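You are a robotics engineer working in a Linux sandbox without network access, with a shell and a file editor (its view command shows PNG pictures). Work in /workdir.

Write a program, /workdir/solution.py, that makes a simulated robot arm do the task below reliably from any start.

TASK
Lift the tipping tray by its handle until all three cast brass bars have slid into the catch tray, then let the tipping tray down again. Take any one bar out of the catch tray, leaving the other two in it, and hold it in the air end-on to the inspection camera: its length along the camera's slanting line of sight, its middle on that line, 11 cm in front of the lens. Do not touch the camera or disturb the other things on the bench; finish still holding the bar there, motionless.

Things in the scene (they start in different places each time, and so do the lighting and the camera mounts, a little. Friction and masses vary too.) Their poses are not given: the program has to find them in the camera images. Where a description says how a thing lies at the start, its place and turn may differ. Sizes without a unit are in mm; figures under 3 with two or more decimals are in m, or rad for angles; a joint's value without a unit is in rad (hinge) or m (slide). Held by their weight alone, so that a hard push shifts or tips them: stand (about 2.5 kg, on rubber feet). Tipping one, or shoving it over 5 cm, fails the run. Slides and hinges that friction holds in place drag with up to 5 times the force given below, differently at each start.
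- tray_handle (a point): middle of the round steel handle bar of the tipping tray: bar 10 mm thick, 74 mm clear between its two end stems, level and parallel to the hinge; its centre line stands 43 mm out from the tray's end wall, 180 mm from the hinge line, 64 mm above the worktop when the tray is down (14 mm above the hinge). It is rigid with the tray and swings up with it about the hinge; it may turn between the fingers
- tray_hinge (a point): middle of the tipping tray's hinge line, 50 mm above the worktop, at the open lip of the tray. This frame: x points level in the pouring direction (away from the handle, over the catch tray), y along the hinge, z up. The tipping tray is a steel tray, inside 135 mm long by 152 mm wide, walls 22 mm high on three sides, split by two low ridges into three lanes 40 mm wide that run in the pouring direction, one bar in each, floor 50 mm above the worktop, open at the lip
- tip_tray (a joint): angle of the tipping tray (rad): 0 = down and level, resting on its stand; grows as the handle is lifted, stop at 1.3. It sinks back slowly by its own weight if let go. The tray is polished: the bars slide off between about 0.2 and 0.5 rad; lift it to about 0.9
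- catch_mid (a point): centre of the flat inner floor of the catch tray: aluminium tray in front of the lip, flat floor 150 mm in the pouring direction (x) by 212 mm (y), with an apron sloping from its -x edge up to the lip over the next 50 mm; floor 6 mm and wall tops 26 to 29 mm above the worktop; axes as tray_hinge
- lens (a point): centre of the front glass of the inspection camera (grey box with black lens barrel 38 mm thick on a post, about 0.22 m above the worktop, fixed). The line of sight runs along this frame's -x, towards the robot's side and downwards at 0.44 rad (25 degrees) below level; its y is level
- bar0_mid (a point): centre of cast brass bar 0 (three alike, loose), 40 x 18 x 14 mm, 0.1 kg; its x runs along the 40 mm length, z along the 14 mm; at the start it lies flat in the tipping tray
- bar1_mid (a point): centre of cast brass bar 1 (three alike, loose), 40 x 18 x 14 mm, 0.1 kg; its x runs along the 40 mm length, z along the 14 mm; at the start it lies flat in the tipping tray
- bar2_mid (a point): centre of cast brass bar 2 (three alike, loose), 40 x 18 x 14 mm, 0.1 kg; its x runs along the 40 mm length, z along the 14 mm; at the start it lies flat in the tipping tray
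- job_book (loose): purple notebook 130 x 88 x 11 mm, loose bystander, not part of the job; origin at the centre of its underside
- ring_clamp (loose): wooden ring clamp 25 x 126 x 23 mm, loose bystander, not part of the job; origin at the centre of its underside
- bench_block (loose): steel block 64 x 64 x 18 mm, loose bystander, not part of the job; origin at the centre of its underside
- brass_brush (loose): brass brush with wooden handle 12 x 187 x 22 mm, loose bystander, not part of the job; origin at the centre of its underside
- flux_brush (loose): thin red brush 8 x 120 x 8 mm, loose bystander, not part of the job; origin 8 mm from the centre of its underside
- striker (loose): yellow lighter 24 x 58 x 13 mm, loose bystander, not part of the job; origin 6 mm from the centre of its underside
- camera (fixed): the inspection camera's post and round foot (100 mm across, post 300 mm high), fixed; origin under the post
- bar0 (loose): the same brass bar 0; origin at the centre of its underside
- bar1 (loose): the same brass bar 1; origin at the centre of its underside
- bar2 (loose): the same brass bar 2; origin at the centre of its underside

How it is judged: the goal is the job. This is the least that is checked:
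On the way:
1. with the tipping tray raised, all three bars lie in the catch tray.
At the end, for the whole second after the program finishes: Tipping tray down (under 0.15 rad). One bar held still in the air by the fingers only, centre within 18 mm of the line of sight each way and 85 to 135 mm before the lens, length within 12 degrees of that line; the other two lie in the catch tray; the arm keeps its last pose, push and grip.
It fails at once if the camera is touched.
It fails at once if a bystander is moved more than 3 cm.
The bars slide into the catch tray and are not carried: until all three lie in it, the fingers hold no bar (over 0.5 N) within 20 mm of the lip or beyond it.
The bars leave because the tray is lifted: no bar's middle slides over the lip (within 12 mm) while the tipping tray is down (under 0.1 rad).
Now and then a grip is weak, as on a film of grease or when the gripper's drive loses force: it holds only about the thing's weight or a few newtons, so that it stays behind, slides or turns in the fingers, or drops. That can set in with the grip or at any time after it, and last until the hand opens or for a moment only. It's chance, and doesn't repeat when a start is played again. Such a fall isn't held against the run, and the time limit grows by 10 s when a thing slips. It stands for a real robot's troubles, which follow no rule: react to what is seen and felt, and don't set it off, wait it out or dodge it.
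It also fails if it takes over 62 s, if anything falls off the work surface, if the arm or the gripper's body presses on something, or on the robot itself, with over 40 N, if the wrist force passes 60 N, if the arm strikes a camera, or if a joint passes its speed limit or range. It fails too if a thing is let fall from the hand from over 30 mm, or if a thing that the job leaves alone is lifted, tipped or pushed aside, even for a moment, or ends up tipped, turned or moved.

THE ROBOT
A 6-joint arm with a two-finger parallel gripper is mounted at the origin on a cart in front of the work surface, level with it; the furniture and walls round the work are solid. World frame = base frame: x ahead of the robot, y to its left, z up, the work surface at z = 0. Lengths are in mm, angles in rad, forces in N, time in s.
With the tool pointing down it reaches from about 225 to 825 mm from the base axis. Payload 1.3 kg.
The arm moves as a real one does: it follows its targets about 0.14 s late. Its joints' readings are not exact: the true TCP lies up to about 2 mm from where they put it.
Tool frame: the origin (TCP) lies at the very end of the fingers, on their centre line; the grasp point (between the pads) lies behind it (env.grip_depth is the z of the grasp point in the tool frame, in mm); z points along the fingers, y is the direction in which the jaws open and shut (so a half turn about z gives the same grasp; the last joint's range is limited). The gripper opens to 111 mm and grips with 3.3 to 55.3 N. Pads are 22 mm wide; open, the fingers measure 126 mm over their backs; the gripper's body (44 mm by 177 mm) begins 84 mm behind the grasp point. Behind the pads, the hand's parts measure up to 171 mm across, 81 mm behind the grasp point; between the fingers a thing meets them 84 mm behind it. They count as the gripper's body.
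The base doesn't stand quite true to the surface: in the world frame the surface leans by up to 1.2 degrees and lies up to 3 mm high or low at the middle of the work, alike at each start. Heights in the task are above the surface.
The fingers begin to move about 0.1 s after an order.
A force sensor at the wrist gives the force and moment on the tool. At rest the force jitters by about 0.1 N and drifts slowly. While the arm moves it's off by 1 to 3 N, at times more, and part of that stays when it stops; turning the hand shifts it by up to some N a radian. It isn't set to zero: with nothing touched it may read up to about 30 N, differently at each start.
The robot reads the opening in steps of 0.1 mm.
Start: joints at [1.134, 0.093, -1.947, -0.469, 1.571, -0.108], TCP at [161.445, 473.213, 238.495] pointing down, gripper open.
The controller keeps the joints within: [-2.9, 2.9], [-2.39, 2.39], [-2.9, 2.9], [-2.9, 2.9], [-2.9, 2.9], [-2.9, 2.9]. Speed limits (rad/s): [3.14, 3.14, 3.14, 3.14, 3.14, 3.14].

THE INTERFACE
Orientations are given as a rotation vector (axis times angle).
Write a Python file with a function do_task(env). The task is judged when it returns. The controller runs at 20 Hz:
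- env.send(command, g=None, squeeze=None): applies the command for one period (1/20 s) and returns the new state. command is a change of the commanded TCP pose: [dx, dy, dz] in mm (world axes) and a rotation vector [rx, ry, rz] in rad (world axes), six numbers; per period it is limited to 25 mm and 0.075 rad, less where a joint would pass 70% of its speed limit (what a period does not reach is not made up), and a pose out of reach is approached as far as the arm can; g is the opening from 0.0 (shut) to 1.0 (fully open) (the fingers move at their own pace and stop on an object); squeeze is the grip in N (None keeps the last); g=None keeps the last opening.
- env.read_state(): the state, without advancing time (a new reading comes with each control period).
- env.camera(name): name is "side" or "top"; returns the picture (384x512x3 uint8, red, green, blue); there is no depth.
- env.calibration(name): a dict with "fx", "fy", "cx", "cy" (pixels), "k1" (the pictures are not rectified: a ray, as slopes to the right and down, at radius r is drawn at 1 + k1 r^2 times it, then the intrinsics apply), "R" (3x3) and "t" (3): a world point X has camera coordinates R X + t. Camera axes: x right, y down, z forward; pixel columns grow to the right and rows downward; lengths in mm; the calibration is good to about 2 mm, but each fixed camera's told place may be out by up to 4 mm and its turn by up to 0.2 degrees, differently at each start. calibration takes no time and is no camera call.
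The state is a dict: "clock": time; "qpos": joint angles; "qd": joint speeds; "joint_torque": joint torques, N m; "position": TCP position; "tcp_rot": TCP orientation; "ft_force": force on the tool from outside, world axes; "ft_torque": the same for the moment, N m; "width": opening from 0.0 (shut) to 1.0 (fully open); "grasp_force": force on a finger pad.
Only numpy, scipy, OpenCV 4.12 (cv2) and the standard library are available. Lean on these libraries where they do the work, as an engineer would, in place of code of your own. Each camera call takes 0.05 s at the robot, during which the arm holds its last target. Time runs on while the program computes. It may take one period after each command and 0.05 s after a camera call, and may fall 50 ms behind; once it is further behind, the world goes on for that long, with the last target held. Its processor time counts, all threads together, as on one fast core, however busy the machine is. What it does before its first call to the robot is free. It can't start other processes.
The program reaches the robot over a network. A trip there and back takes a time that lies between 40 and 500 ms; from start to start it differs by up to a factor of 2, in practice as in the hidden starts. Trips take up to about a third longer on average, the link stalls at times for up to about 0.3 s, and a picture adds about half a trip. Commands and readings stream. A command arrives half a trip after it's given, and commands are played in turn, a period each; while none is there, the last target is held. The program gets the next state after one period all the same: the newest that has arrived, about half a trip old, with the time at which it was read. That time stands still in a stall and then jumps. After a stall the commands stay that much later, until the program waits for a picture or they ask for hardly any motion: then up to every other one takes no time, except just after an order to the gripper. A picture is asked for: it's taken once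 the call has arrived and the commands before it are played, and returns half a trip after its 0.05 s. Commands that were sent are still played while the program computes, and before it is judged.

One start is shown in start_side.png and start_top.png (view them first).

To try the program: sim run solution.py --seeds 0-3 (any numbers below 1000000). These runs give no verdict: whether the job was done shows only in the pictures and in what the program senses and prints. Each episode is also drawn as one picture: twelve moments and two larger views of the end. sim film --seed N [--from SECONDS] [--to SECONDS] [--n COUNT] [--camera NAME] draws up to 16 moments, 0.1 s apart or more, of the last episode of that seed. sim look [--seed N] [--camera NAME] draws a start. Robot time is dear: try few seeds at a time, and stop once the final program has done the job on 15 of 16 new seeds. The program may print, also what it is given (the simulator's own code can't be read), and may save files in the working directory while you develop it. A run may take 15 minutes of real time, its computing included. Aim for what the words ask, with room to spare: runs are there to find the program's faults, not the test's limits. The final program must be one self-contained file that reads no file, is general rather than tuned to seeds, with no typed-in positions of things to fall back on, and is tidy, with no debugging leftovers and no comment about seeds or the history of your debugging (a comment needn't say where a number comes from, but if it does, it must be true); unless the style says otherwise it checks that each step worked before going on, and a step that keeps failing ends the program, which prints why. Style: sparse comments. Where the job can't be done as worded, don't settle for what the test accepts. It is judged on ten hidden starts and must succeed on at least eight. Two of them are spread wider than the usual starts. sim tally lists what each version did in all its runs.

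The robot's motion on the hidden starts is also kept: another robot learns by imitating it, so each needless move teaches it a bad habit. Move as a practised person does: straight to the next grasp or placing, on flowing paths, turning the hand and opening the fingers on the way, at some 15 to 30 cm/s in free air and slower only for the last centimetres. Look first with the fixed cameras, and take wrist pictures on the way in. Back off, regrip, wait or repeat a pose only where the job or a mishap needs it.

View /workdir/start_side.png

View /workdir/start_top.png

```bash
cd /workdir; ls -la; sim --help; sim run --help; sim look --help; sim film --help; nproc; python3 -c "import cv2,scipy,numpy;print(cv2.__version__,scipy.__version__,numpy.__version__)"; pip list 2>/dev/null
```

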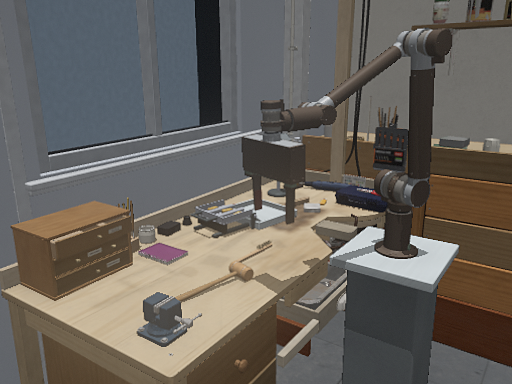

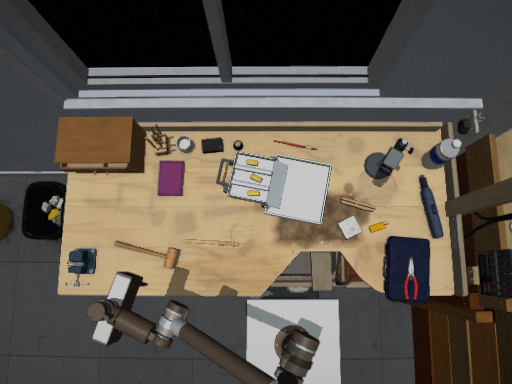

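```text
total 576
drwxr-xr-x  3 agent agent   4096 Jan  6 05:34 .
drwxr-xr-x 23 root  root    4096 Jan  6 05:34 ..
drwxr-xr-x  2 agent agent   4096 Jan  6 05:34 pics
-rw-r--r--  1 agent agent 278589 Jan  1  1970 start_side.png
-rw-r--r--  1 agent agent 292475 Jan  1  1970 start_top.png
usage: sim [-h] {run,look,film,tally} ...

positional arguments:
  {run,look,film,tally}

options:
  -h, --help            show this help message and exit
usage: sim run [-h] [--seeds SEEDS] [--film] program

positional arguments:
  program

options:
  -h, --help     show this help message and exit
  --seeds SEEDS
  --film
usage: sim look [-h] [--seed SEED] [--camera CAMERA]

options:
  -h, --help       show this help message and exit
  --seed SEED
  --camera CAMERA
usage: sim film [-h] [--seed SEED] [--from START] [--to STOP] [--n N]
                [--camera CAMERA]

options:
  -h, --help       show this help message and exit
  --seed SEED
  --from START
  --to STOP
  --n N
  --camera CAMERA
4
4.12.0 1.16.1 2.3.5
```

```bash
cd /workdir; mkdir -p d; cat > probe.py <<'E'
import numpy as np, cv2, pickle, time, os
def do_task(env):
    s=env.read_state()
    out={'state':s,'gd':env.grip_depth}
    for n in('top','side'):
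        out[n]=env.camera(n); out['c'+n]=env.calibration(n)
    out['top2']=env.camera('top')
    k=len(os.listdir('/workdir/d'))
    pickle.dump(out,open('/workdir/d/s%03d.pkl'%k,'wb'))
    print(k,s,env.grip_depth,out['ctop'],out['cside'],env.read_state()['clock'],[a for a in dir(env) if a[0]!='_'])
E
sim run probe.py --seeds 0-1; ls d pics; sim look --seed 2; sim look --seed 2 --camera foo; sim tally
```

```text
seed 0: ran (1.8 s)
  peaks (forces smoothed over 0.04 s; joint_speed as a share of its limit): {'wrist_N': 1.9, 'joint_speed': 0.02}
  printed:
    1 {'clock': 0.0, 'qpos': array([ 1.1342059 ,  0.10392454, -1.95380375, -0.45965467,  1.57607524,
           -0.10760462]), 'qd': array([ 0.0012583 , -0.03991746,  0.0488521 , -0.062675  , -0.0017535 ,
            0.00032008]), 'joint_torque': array([-1.68330715e+00, -1.05897659e+01,  8.06540868e+00, -1.82926765e+00,
           -4.93210203e-03,  3.71063747e-03]), 'position': array([158.61983643, 469.72151148, 228.5090291 ]), 'tcp_rot': array([ 2.5479112 ,  1.82232243, -0.04128002]), 'ft_force': array([  3.90424349,   7.27939784, -12.17866625]), 'ft_torque': array([ 0.19141177, -0.23762951, -0.07920001]), 'grasp_force': 0.0, 'width': 1.0000719942404608} -11.5 {'fx': 403.52369795471134, 'fy': 403.52369795471134, 'cx': 262.59619988748244, 'cy': 186.66468706823454, 'k1': -0.05235319590746693, 'R': array([[ 4.01157227e-03, -9.99991186e-01,  1.23937215e-03],
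           [-9.82491695e-01, -4.17221825e-03, -1.86259660e-01],
           [ 1.86263189e-01, -4.70478758e-04, -9.82499773e-01]]), 't': array([ 105.71157964,  534.0633428 , 1364.15299601])} {'fx': 452.6642314586037, 'fy': 452.6642314586037, 'cx': 245.96218886394084, 'cy': 190.01415921136166, 'k1': 0.0634733209584727, 'R': array([[-0.82767195, -0.56112859, -0.0096878 ],
           [-0.13994887,  0.22308182, -0.96470141],
           [ 0.54348272, -0.7971005 , -0.26316788]]), 't': array([ 456.5665195 ,  194.23594767, 1444.35628353])} 0.4583 ['Unreachable', 'calibration', 'camera', 'grip_depth', 'read_state', 'send']
seed 1: ran (1.75 s)
  peaks (forces smoothed over 0.04 s; joint_speed as a share of its limit): {'wrist_N': 1.9, 'joint_speed': 0.02}
  printed:
    0 {'clock': 0.0, 'qpos': array([ 1.13421092,  0.10392914, -1.95381076, -0.45965967,  1.57607666,
           -0.10759133]), 'qd': array([ 0.00029383, -0.03923758,  0.04905781, -0.06215258,  0.00093032,
            0.00153702]), 'joint_torque': array([-1.68129158e+00, -1.06019540e+01,  8.07000890e+00, -1.82788733e+00,
            5.33876969e-03,  8.64822098e-03]), 'position': array([158.61657165, 469.72111981, 228.50436893]), 'tcp_rot': array([ 2.54791683,  1.82231047, -0.04128998]), 'ft_force': array([ 1.02198308, -7.09976927, -3.14475363]), 'ft_torque': array([-0.0681921 ,  0.03367363, -0.07650368]), 'grasp_force': 0.0, 'width': 1.0000719942404608} -11.5 {'fx': 403.52369795471134, 'fy': 403.52369795471134, 'cx': 262.59619988748244, 'cy': 186.66468706823454, 'k1': -0.05235319590746693, 'R': array([[-0.01907929, -0.99981137,  0.00363269],
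           [-0.98661559,  0.01823873, -0.16204018],
           [ 0.16194336, -0.00667568, -0.98677747]]), 't': array([  97.09914592,  499.80535579, 1374.2278959 ])} {'fx': 452.6642314586037, 'fy': 452.6642314586037, 'cx': 245.96218886394084, 'cy': 190.01415921136166, 'k1': 0.0634733209584727, 'R': array([[-0.83530211, -0.54978854, -0.00171449],
           [-0.15357789,  0.23632526, -0.95946037],
           [ 0.52790549, -0.80117597, -0.28183835]]), 't': array([ 451.32844334,  191.38381829, 1455.88786866])} 0.4167 ['Unreachable', 'calibration', 'camera', 'grip_depth', 'read_state', 'send']
2 run
d:
s000.pkl
s001.pkl

pics:
picture: /workdir/pics/look_1.png
version 1, probe.py: 2 runs, on seeds 0-1; peak wrist force 2 N, highest fall 0 mm, largest shift of a thing to be left alone 0 mm
The program as it stands hasn't run.
refused: cameras: side, top
```

```bash
cd /workdir; cat > probe.py <<'E'
import numpy as np, cv2, pickle, time, os
def do_task(env):
    s=env.read_state()
    out={'state':s,'gd':env.grip_depth}
    for n in('top','side'):
        out[n]=env.camera(n); out['c'+n]=env.calibration(n)
    out['top2']=env.camera('top')
    k='%08x'%(hash(tuple(out['ctop']['t']))&0xffffffff)
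    pickle.dump(out,open('/workdir/d/%s.pkl'%k,'wb'))
    print(k,env.read_state()['clock'])
E
rm d/*; sim run probe.py --seeds 0-11 | grep -v peaks | grep -v printed > probe.log; cat probe.log
cat > view.py <<'E'
import pickle,glob,cv2,numpy as np,re
t=open('probe.log').read()
import os
for s,k in re.findall(r'seed (\d+).*\n\s+([0-9a-f]{8})',t):
    if os.path.exists(f'd/{k}.pkl'): os.rename(f'd/{k}.pkl',f'd/s{int(s):03d}.pkl')
D=[pickle.load(open(f,'rb')) for f in sorted(glob.glob('d/s*.pkl'))]
ims=[cv2.resize(d['top'][100:290,140:460],None,fx=2,fy=2,interpolation=cv2.INTER_CUBIC) for d in D]
cv2.imwrite('v1.png',np.vstack([np.hstack(ims[i:i+3]) for i in range(0,12,3)])[...,::-1])
ims=[cv2.resize(d['side'][110:300,110:430],None,fx=2,fy=2,interpolation=cv2.INTER_CUBIC) for d in D]
cv2.imwrite('v2.png',np.vstack([np.hstack(ims[i:i+3]) for i in range(0,12,3)])[...,::-1])
print(np.abs(D[0]['top'].astype(int)-D[0]['top2']).mean())
E
python3 view.py
```

View /workdir/v1.png

View /workdir/v2.png

```text
seed 0: ran (1.8 s)
    a2e506fd 0.4583
seed 1: ran (1.75 s)
    5a204c56 0.4167
seed 2: ran (1.8 s)
    4d3c064f 0.475
seed 3: ran (1.71 s)
    3c24c4c6 0.3833
seed 4: ran (1.7 s)
    1df6f1ce 0.3667
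seed 5: ran (1.9 s)
    e8ec2ca4 0.5833
seed 6: ran (1.7 s)
    d824c417 0.375
seed 7: ran (1.64 s)
    8b7825c3 0.325
seed 8: ran (1.79 s)
    d7c2c6a6 0.4583
seed 9: ran (1.67 s)
    4089c4e4 0.3417
seed 10: ran (1.71 s)
    e7fe447e 0.3833
seed 11: ran (1.75 s)
    66f7445b 0.425
12 run
1.6097903781467013
```

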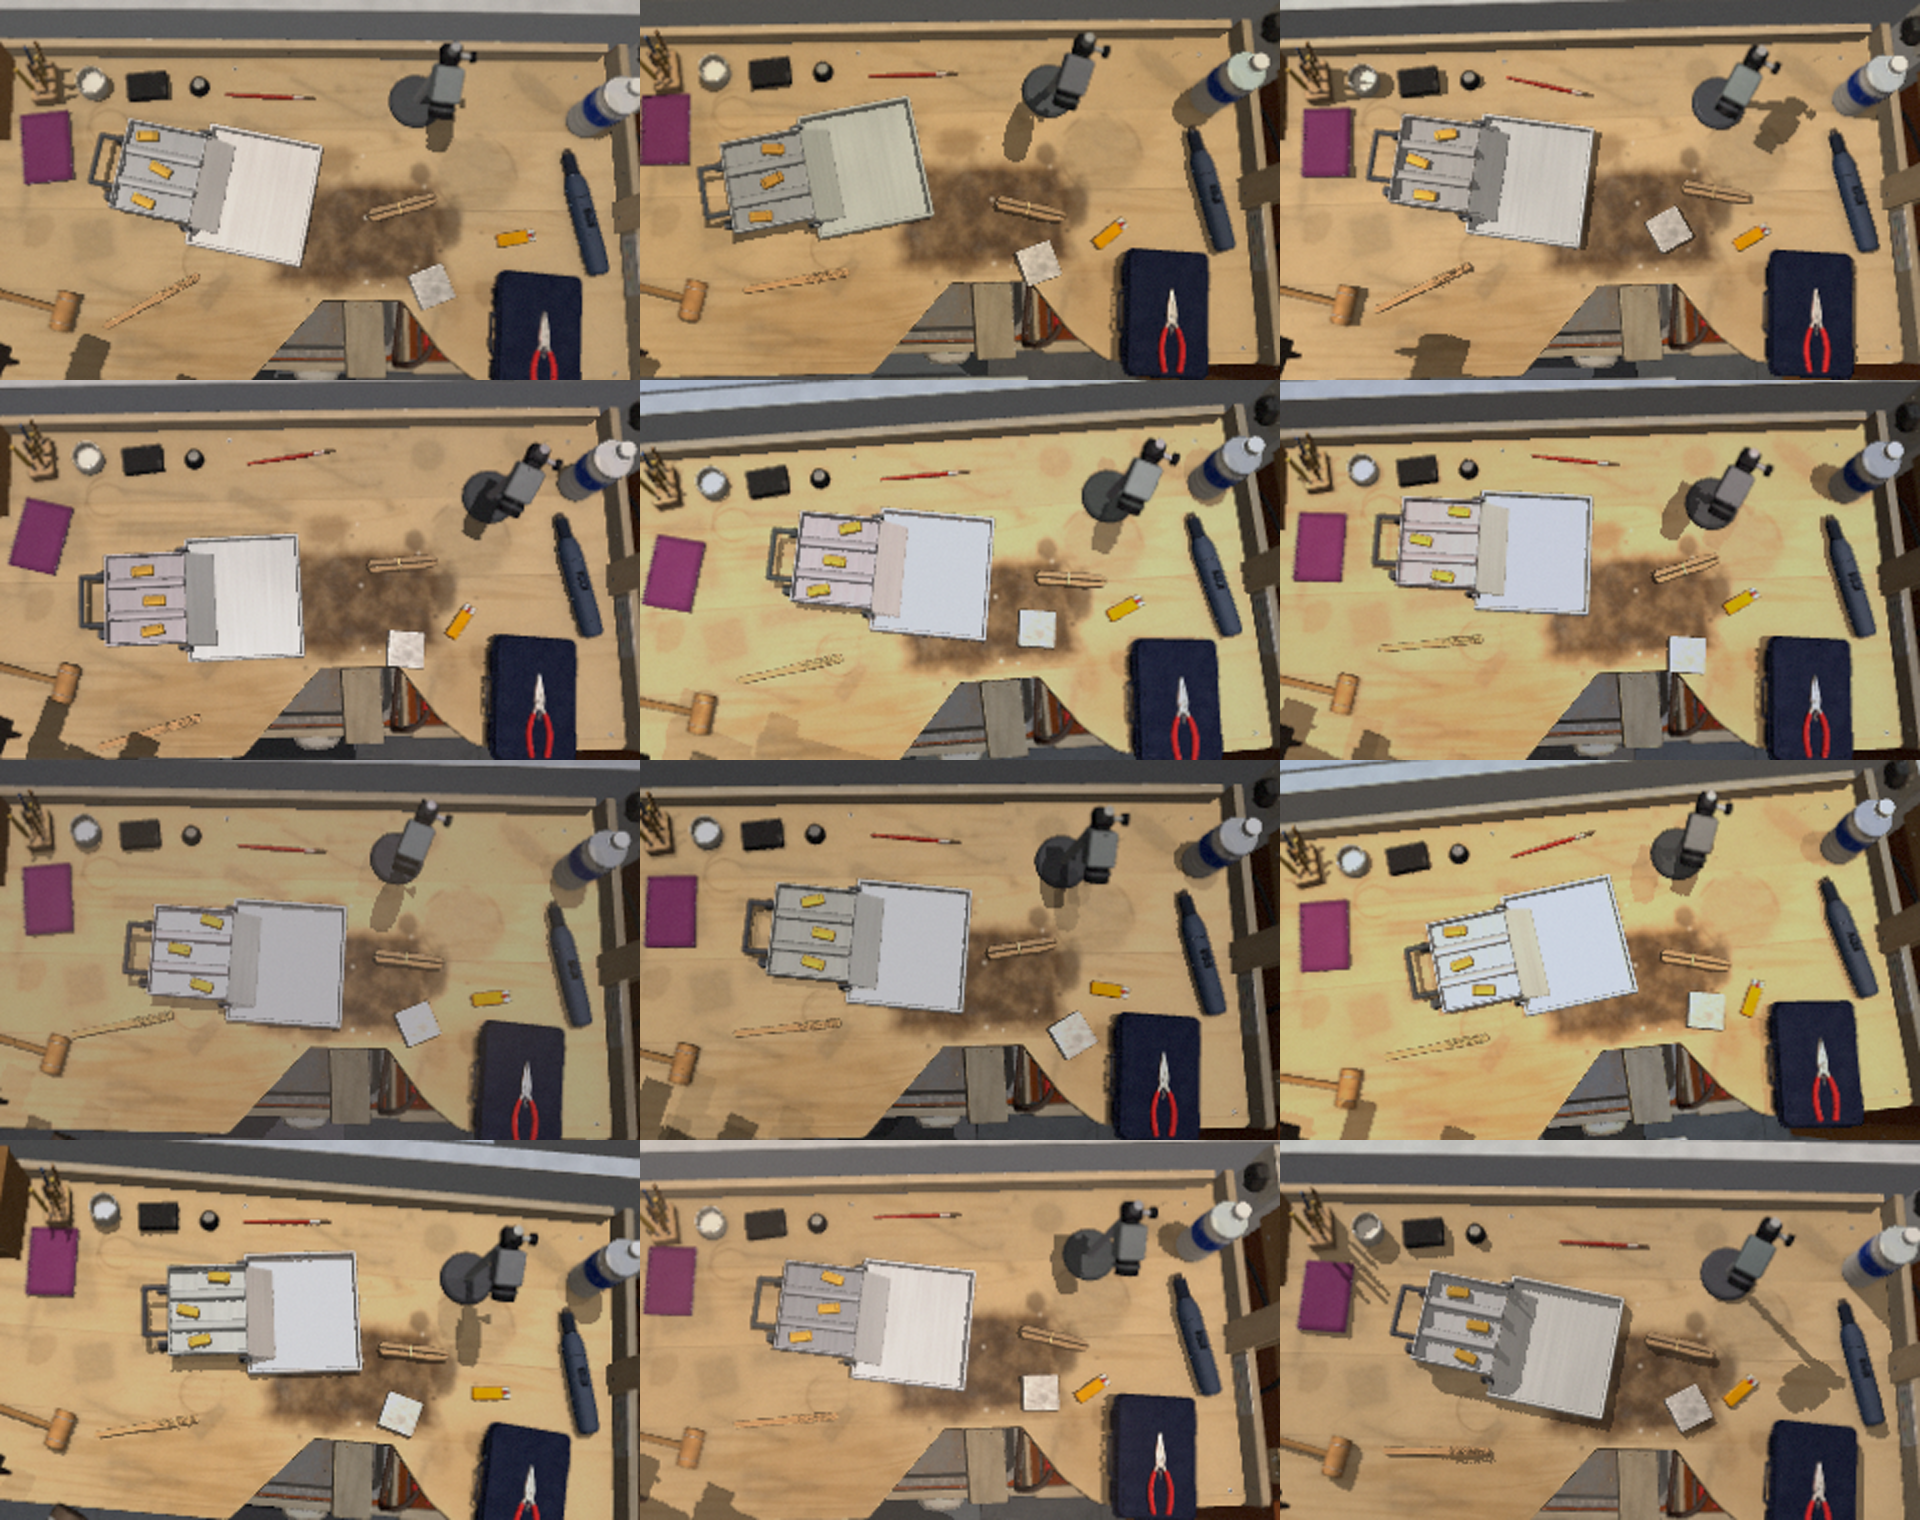

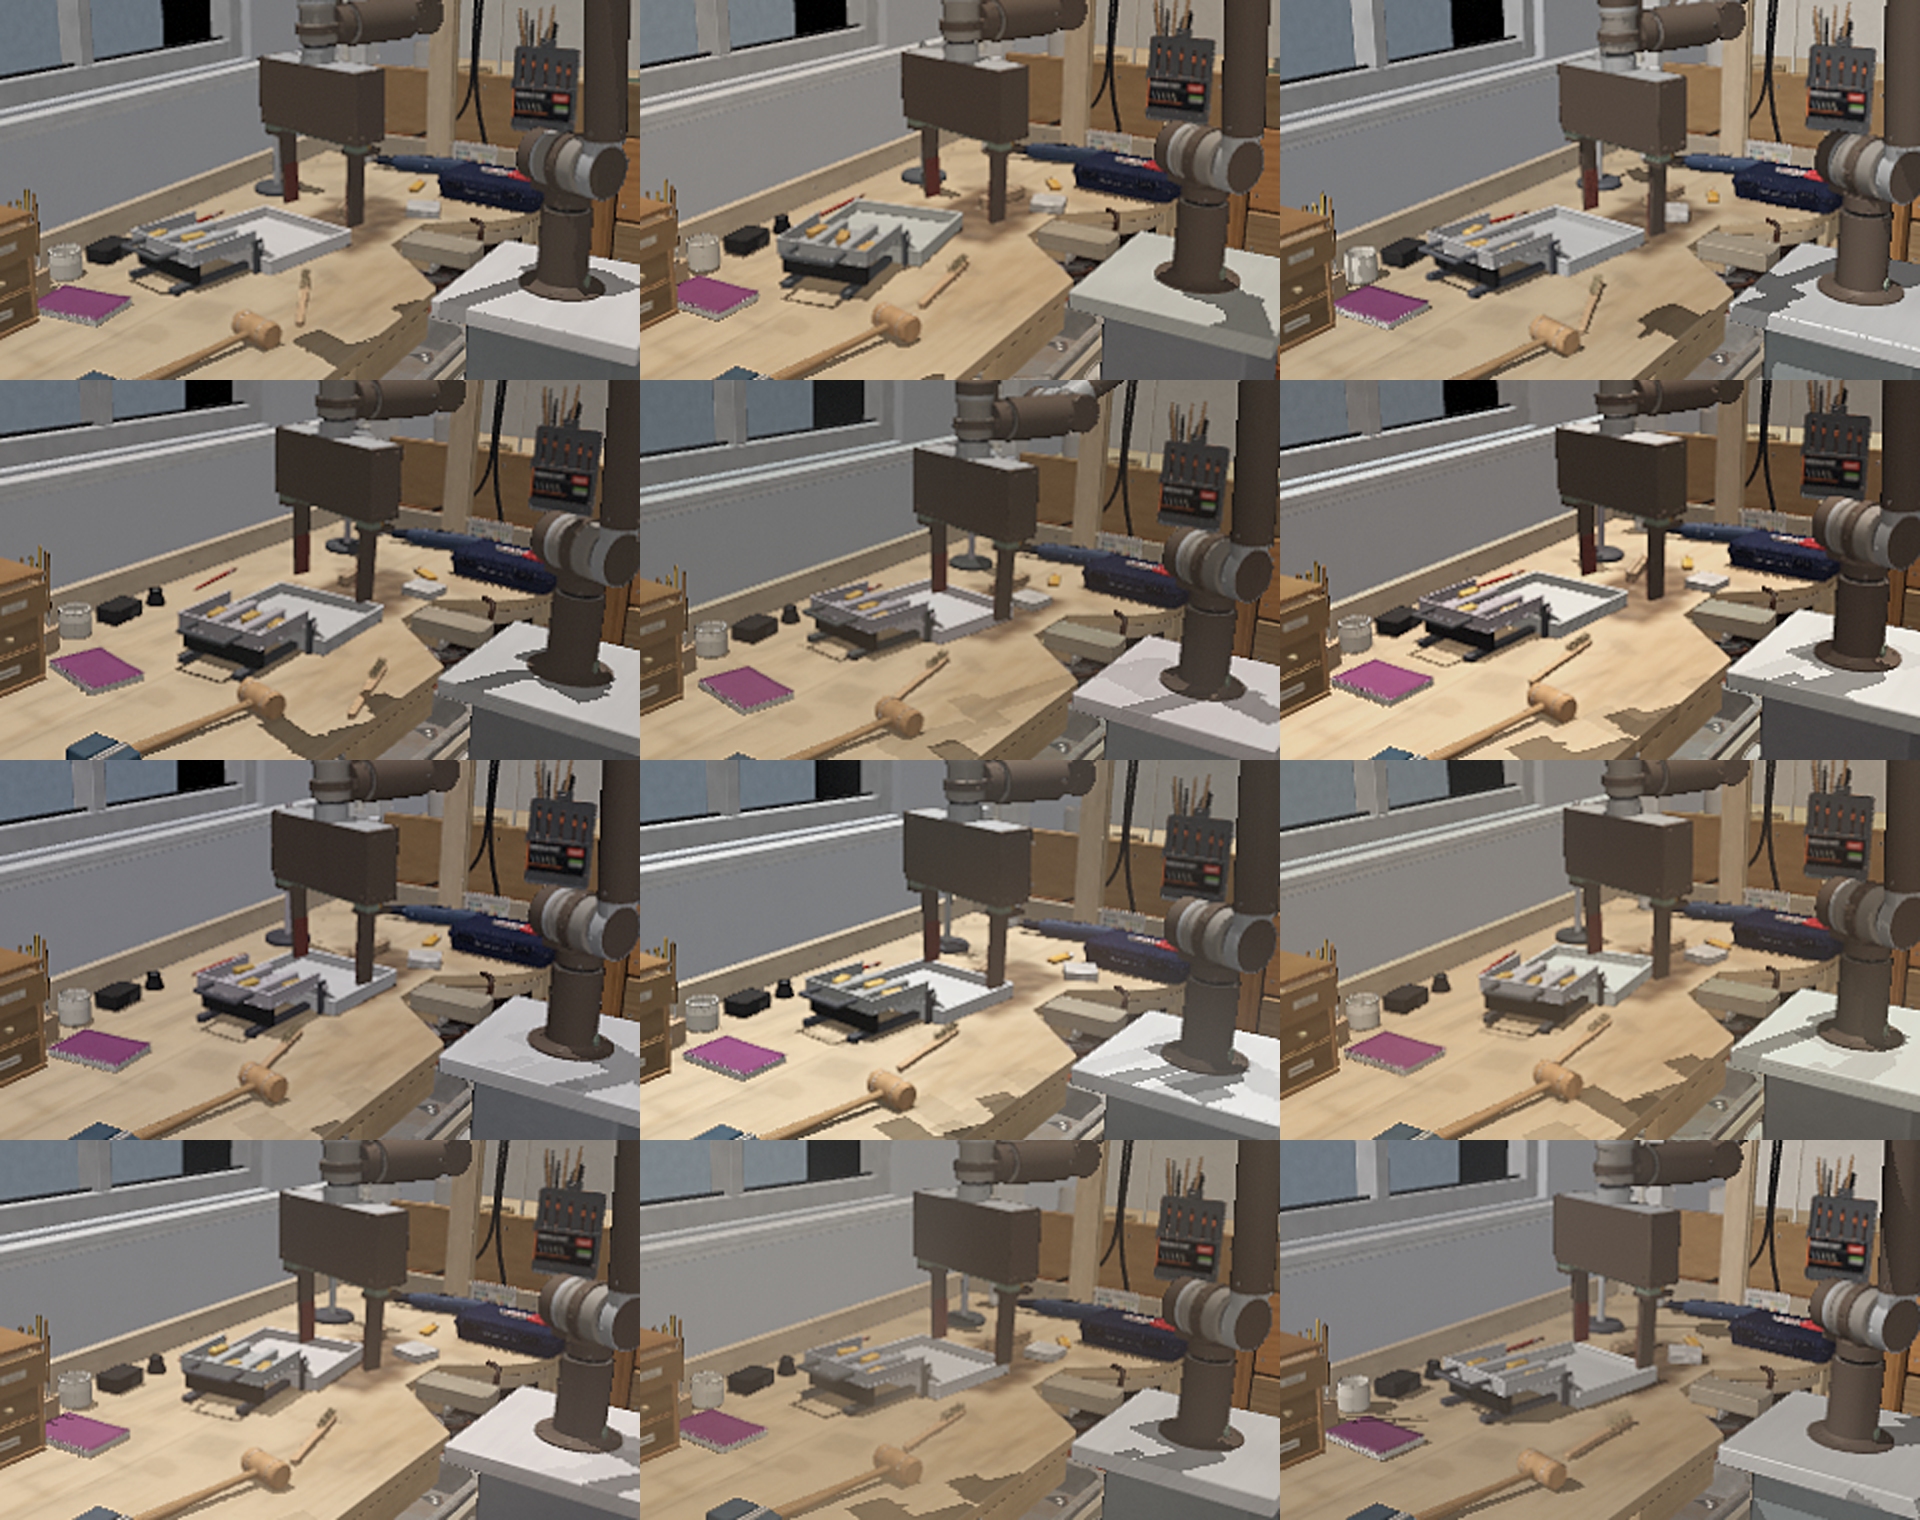

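```bash
cd /workdir; cat > lib.py <<'E'
import pickle,glob,cv2,numpy as np
D=[pickle.load(open(f,'rb')) for f in sorted(glob.glob('/workdir/d/s*.pkl'))]
def proj(c,X):
    p=np.asarray(X,float)@c['R'].T+c['t']; x=p[...,:2]/p[...,2:]
    x=x*(1+c['k1']*(x**2).sum(-1,keepdims=True))
    return x*[c['fx'],c['fy']]+[c['cx'],c['cy']]
def back(c,uv,z):
    d=(np.asarray(uv,float)-[c['cx'],c['cy']])/[c['fx'],c['fy']]; x=d.copy()
    for _ in range(6): x=d/(1+c['k1']*(x**2).sum(-1,keepdims=True))
    r=np.concatenate([x,np.ones(x.shape[:-1]+(1,))],-1)@c['R']; o=-c['R'].T@c['t']
    return o+r*((z-o[2])/r[...,2:])
def zoom(im,cx,cy,w,h,k,interp=cv2.INTER_CUBIC):
    x0,y0=int(cx-w/2),int(cy-h/2)
    return cv2.resize(im[y0:y0+h,x0:x0+w],None,fx=k,fy=k,interpolation=interp)
def tile(ims,n,f):
    while len(ims)%n: ims=ims+[ims[0]*0]
    cv2.imwrite(f,np.vstack([np.hstack(ims[i:i+n]) for i in range(0,len(ims),n)])[...,::-1])
E
cat > v.py <<'E'
from lib import *
for d in D[:3]: print(-d['ctop']['R'].T@d['ctop']['t'],-d['cside']['R'].T@d['cside']['t'])
tile([zoom(D[i]['top'],245,195,150,100,6,cv2.INTER_NEAREST) for i in (0,3,6,11)],2,'v1.png')
tile([zoom(D[i]['top'],368,146,76,70,6) for i in range(12)],4,'v2.png')
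print(back(D[0]['ctop'],[[245,195],[345,150],[192,182]],0))
E
python3 v.py
```

View /workdir/v1.png

View /workdir/v2.png

```text
[ 270.19724203  108.58068169 1439.62344892] [-379.91227529 1364.15913393  571.91099331]
[ 272.42125261   97.13892267 1436.69295207] [-362.18328015 1369.32874901  594.7240238 ]
[ 257.17608951   90.53595415 1463.45474367] [-357.70431723 1363.05090997  589.40932534]
[[ 512.16433719  171.41759743    0.        ]
 [ 682.70651863 -196.91572192    0.        ]
 [ 559.33173399  365.2283036     0.        ]]
```

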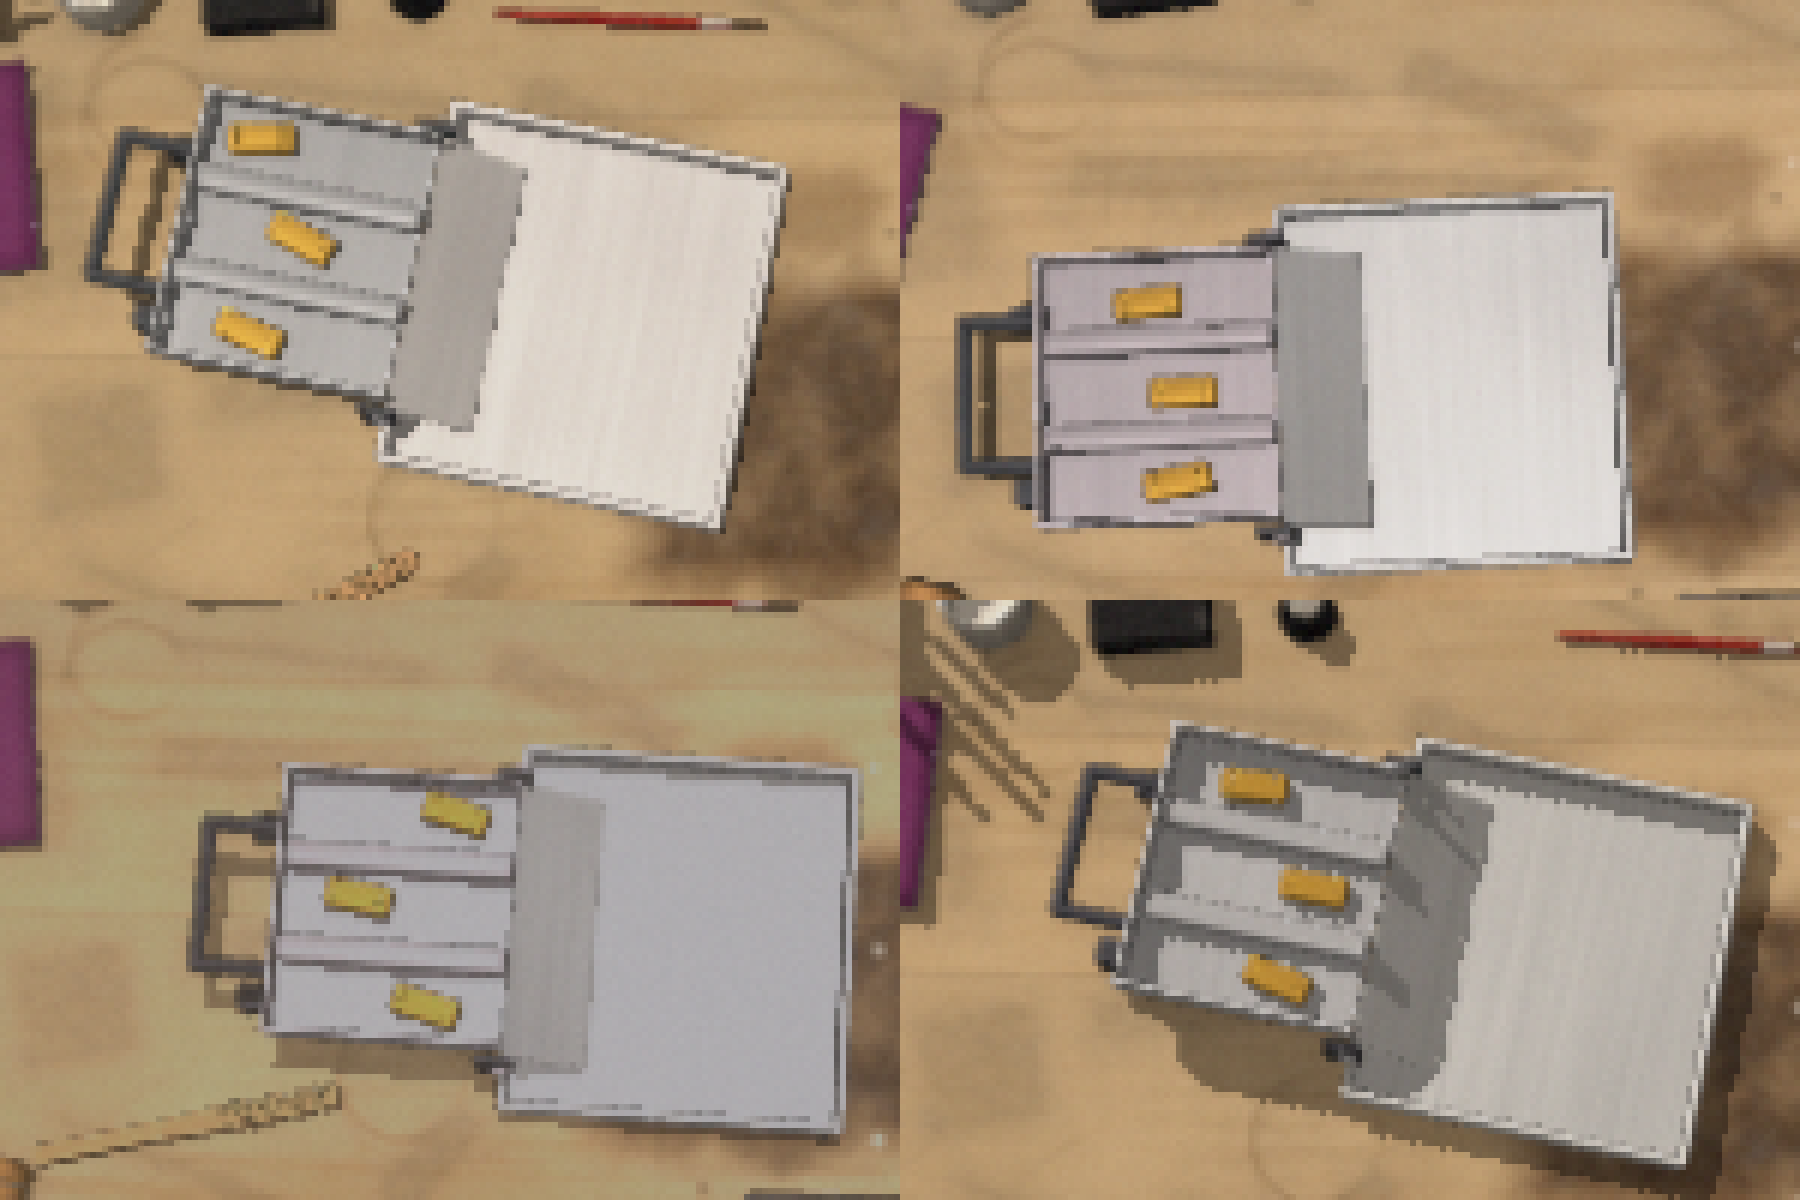

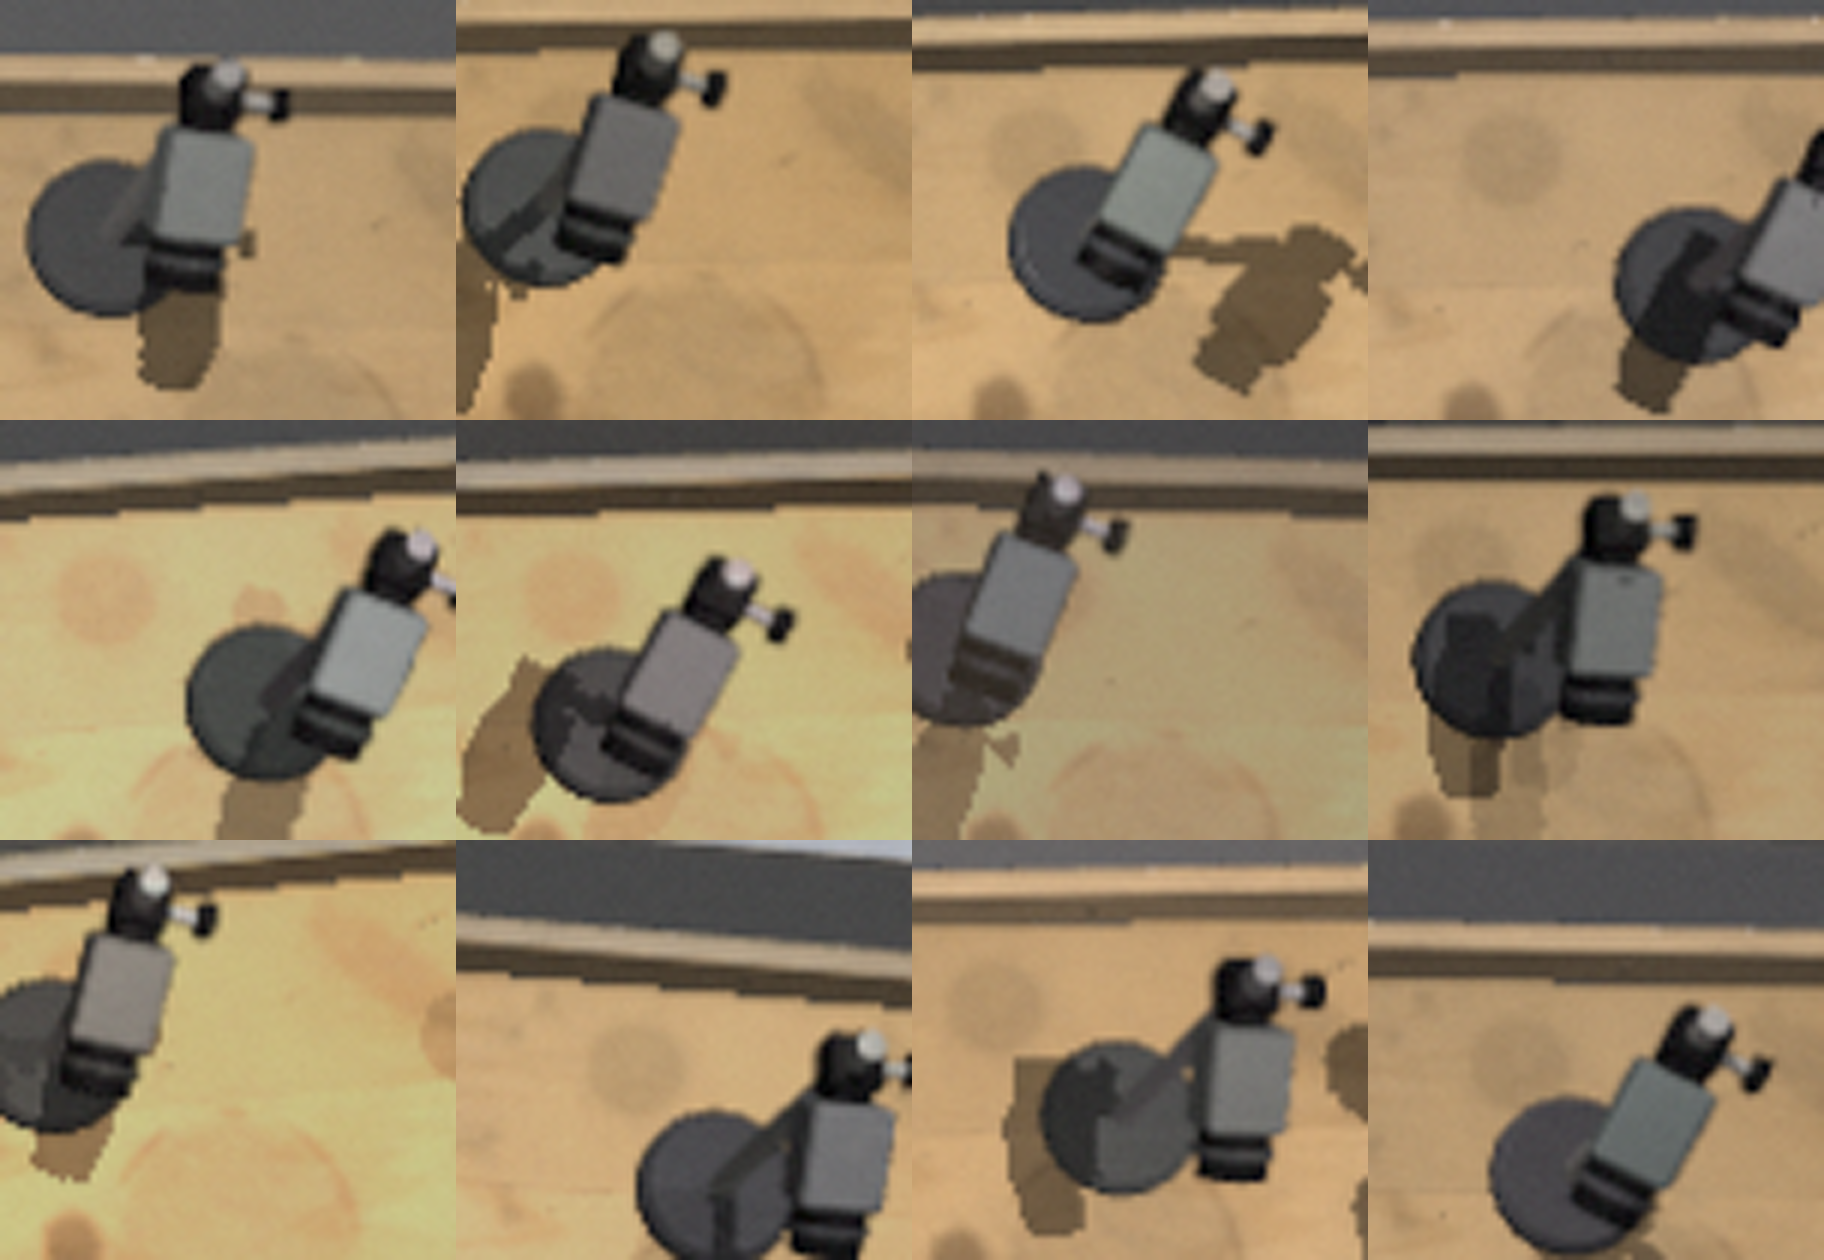

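```bash
cd /workdir; cat > v.py <<'E'
from lib import *
d=D[0]
xs=np.arange(900,100,-1.);ys=np.arange(700,-600,-1.)
X=np.stack(np.broadcast_arrays(xs[:,None],ys[None],0.),-1)
uv=proj(d['ctop'],X).astype('f4')
im=cv2.remap(d['top'],uv[...,0],uv[...,1],cv2.INTER_CUBIC)
for x in range(200,900,100): cv2.line(im,(0,900-x),(1300,900-x),(0,255,255),1); cv2.putText(im,str(x),(0,900-x),0,.5,(255,255,255))
for y in range(-500,700,100): cv2.line(im,(700-y,0),(700-y,800),(0,255,255),1); cv2.putText(im,str(y),(700-y,15),0,.5,(255,255,255))
tile([im],1,'v1.png')
E
python3 v.py
```

View /workdir/v1.png

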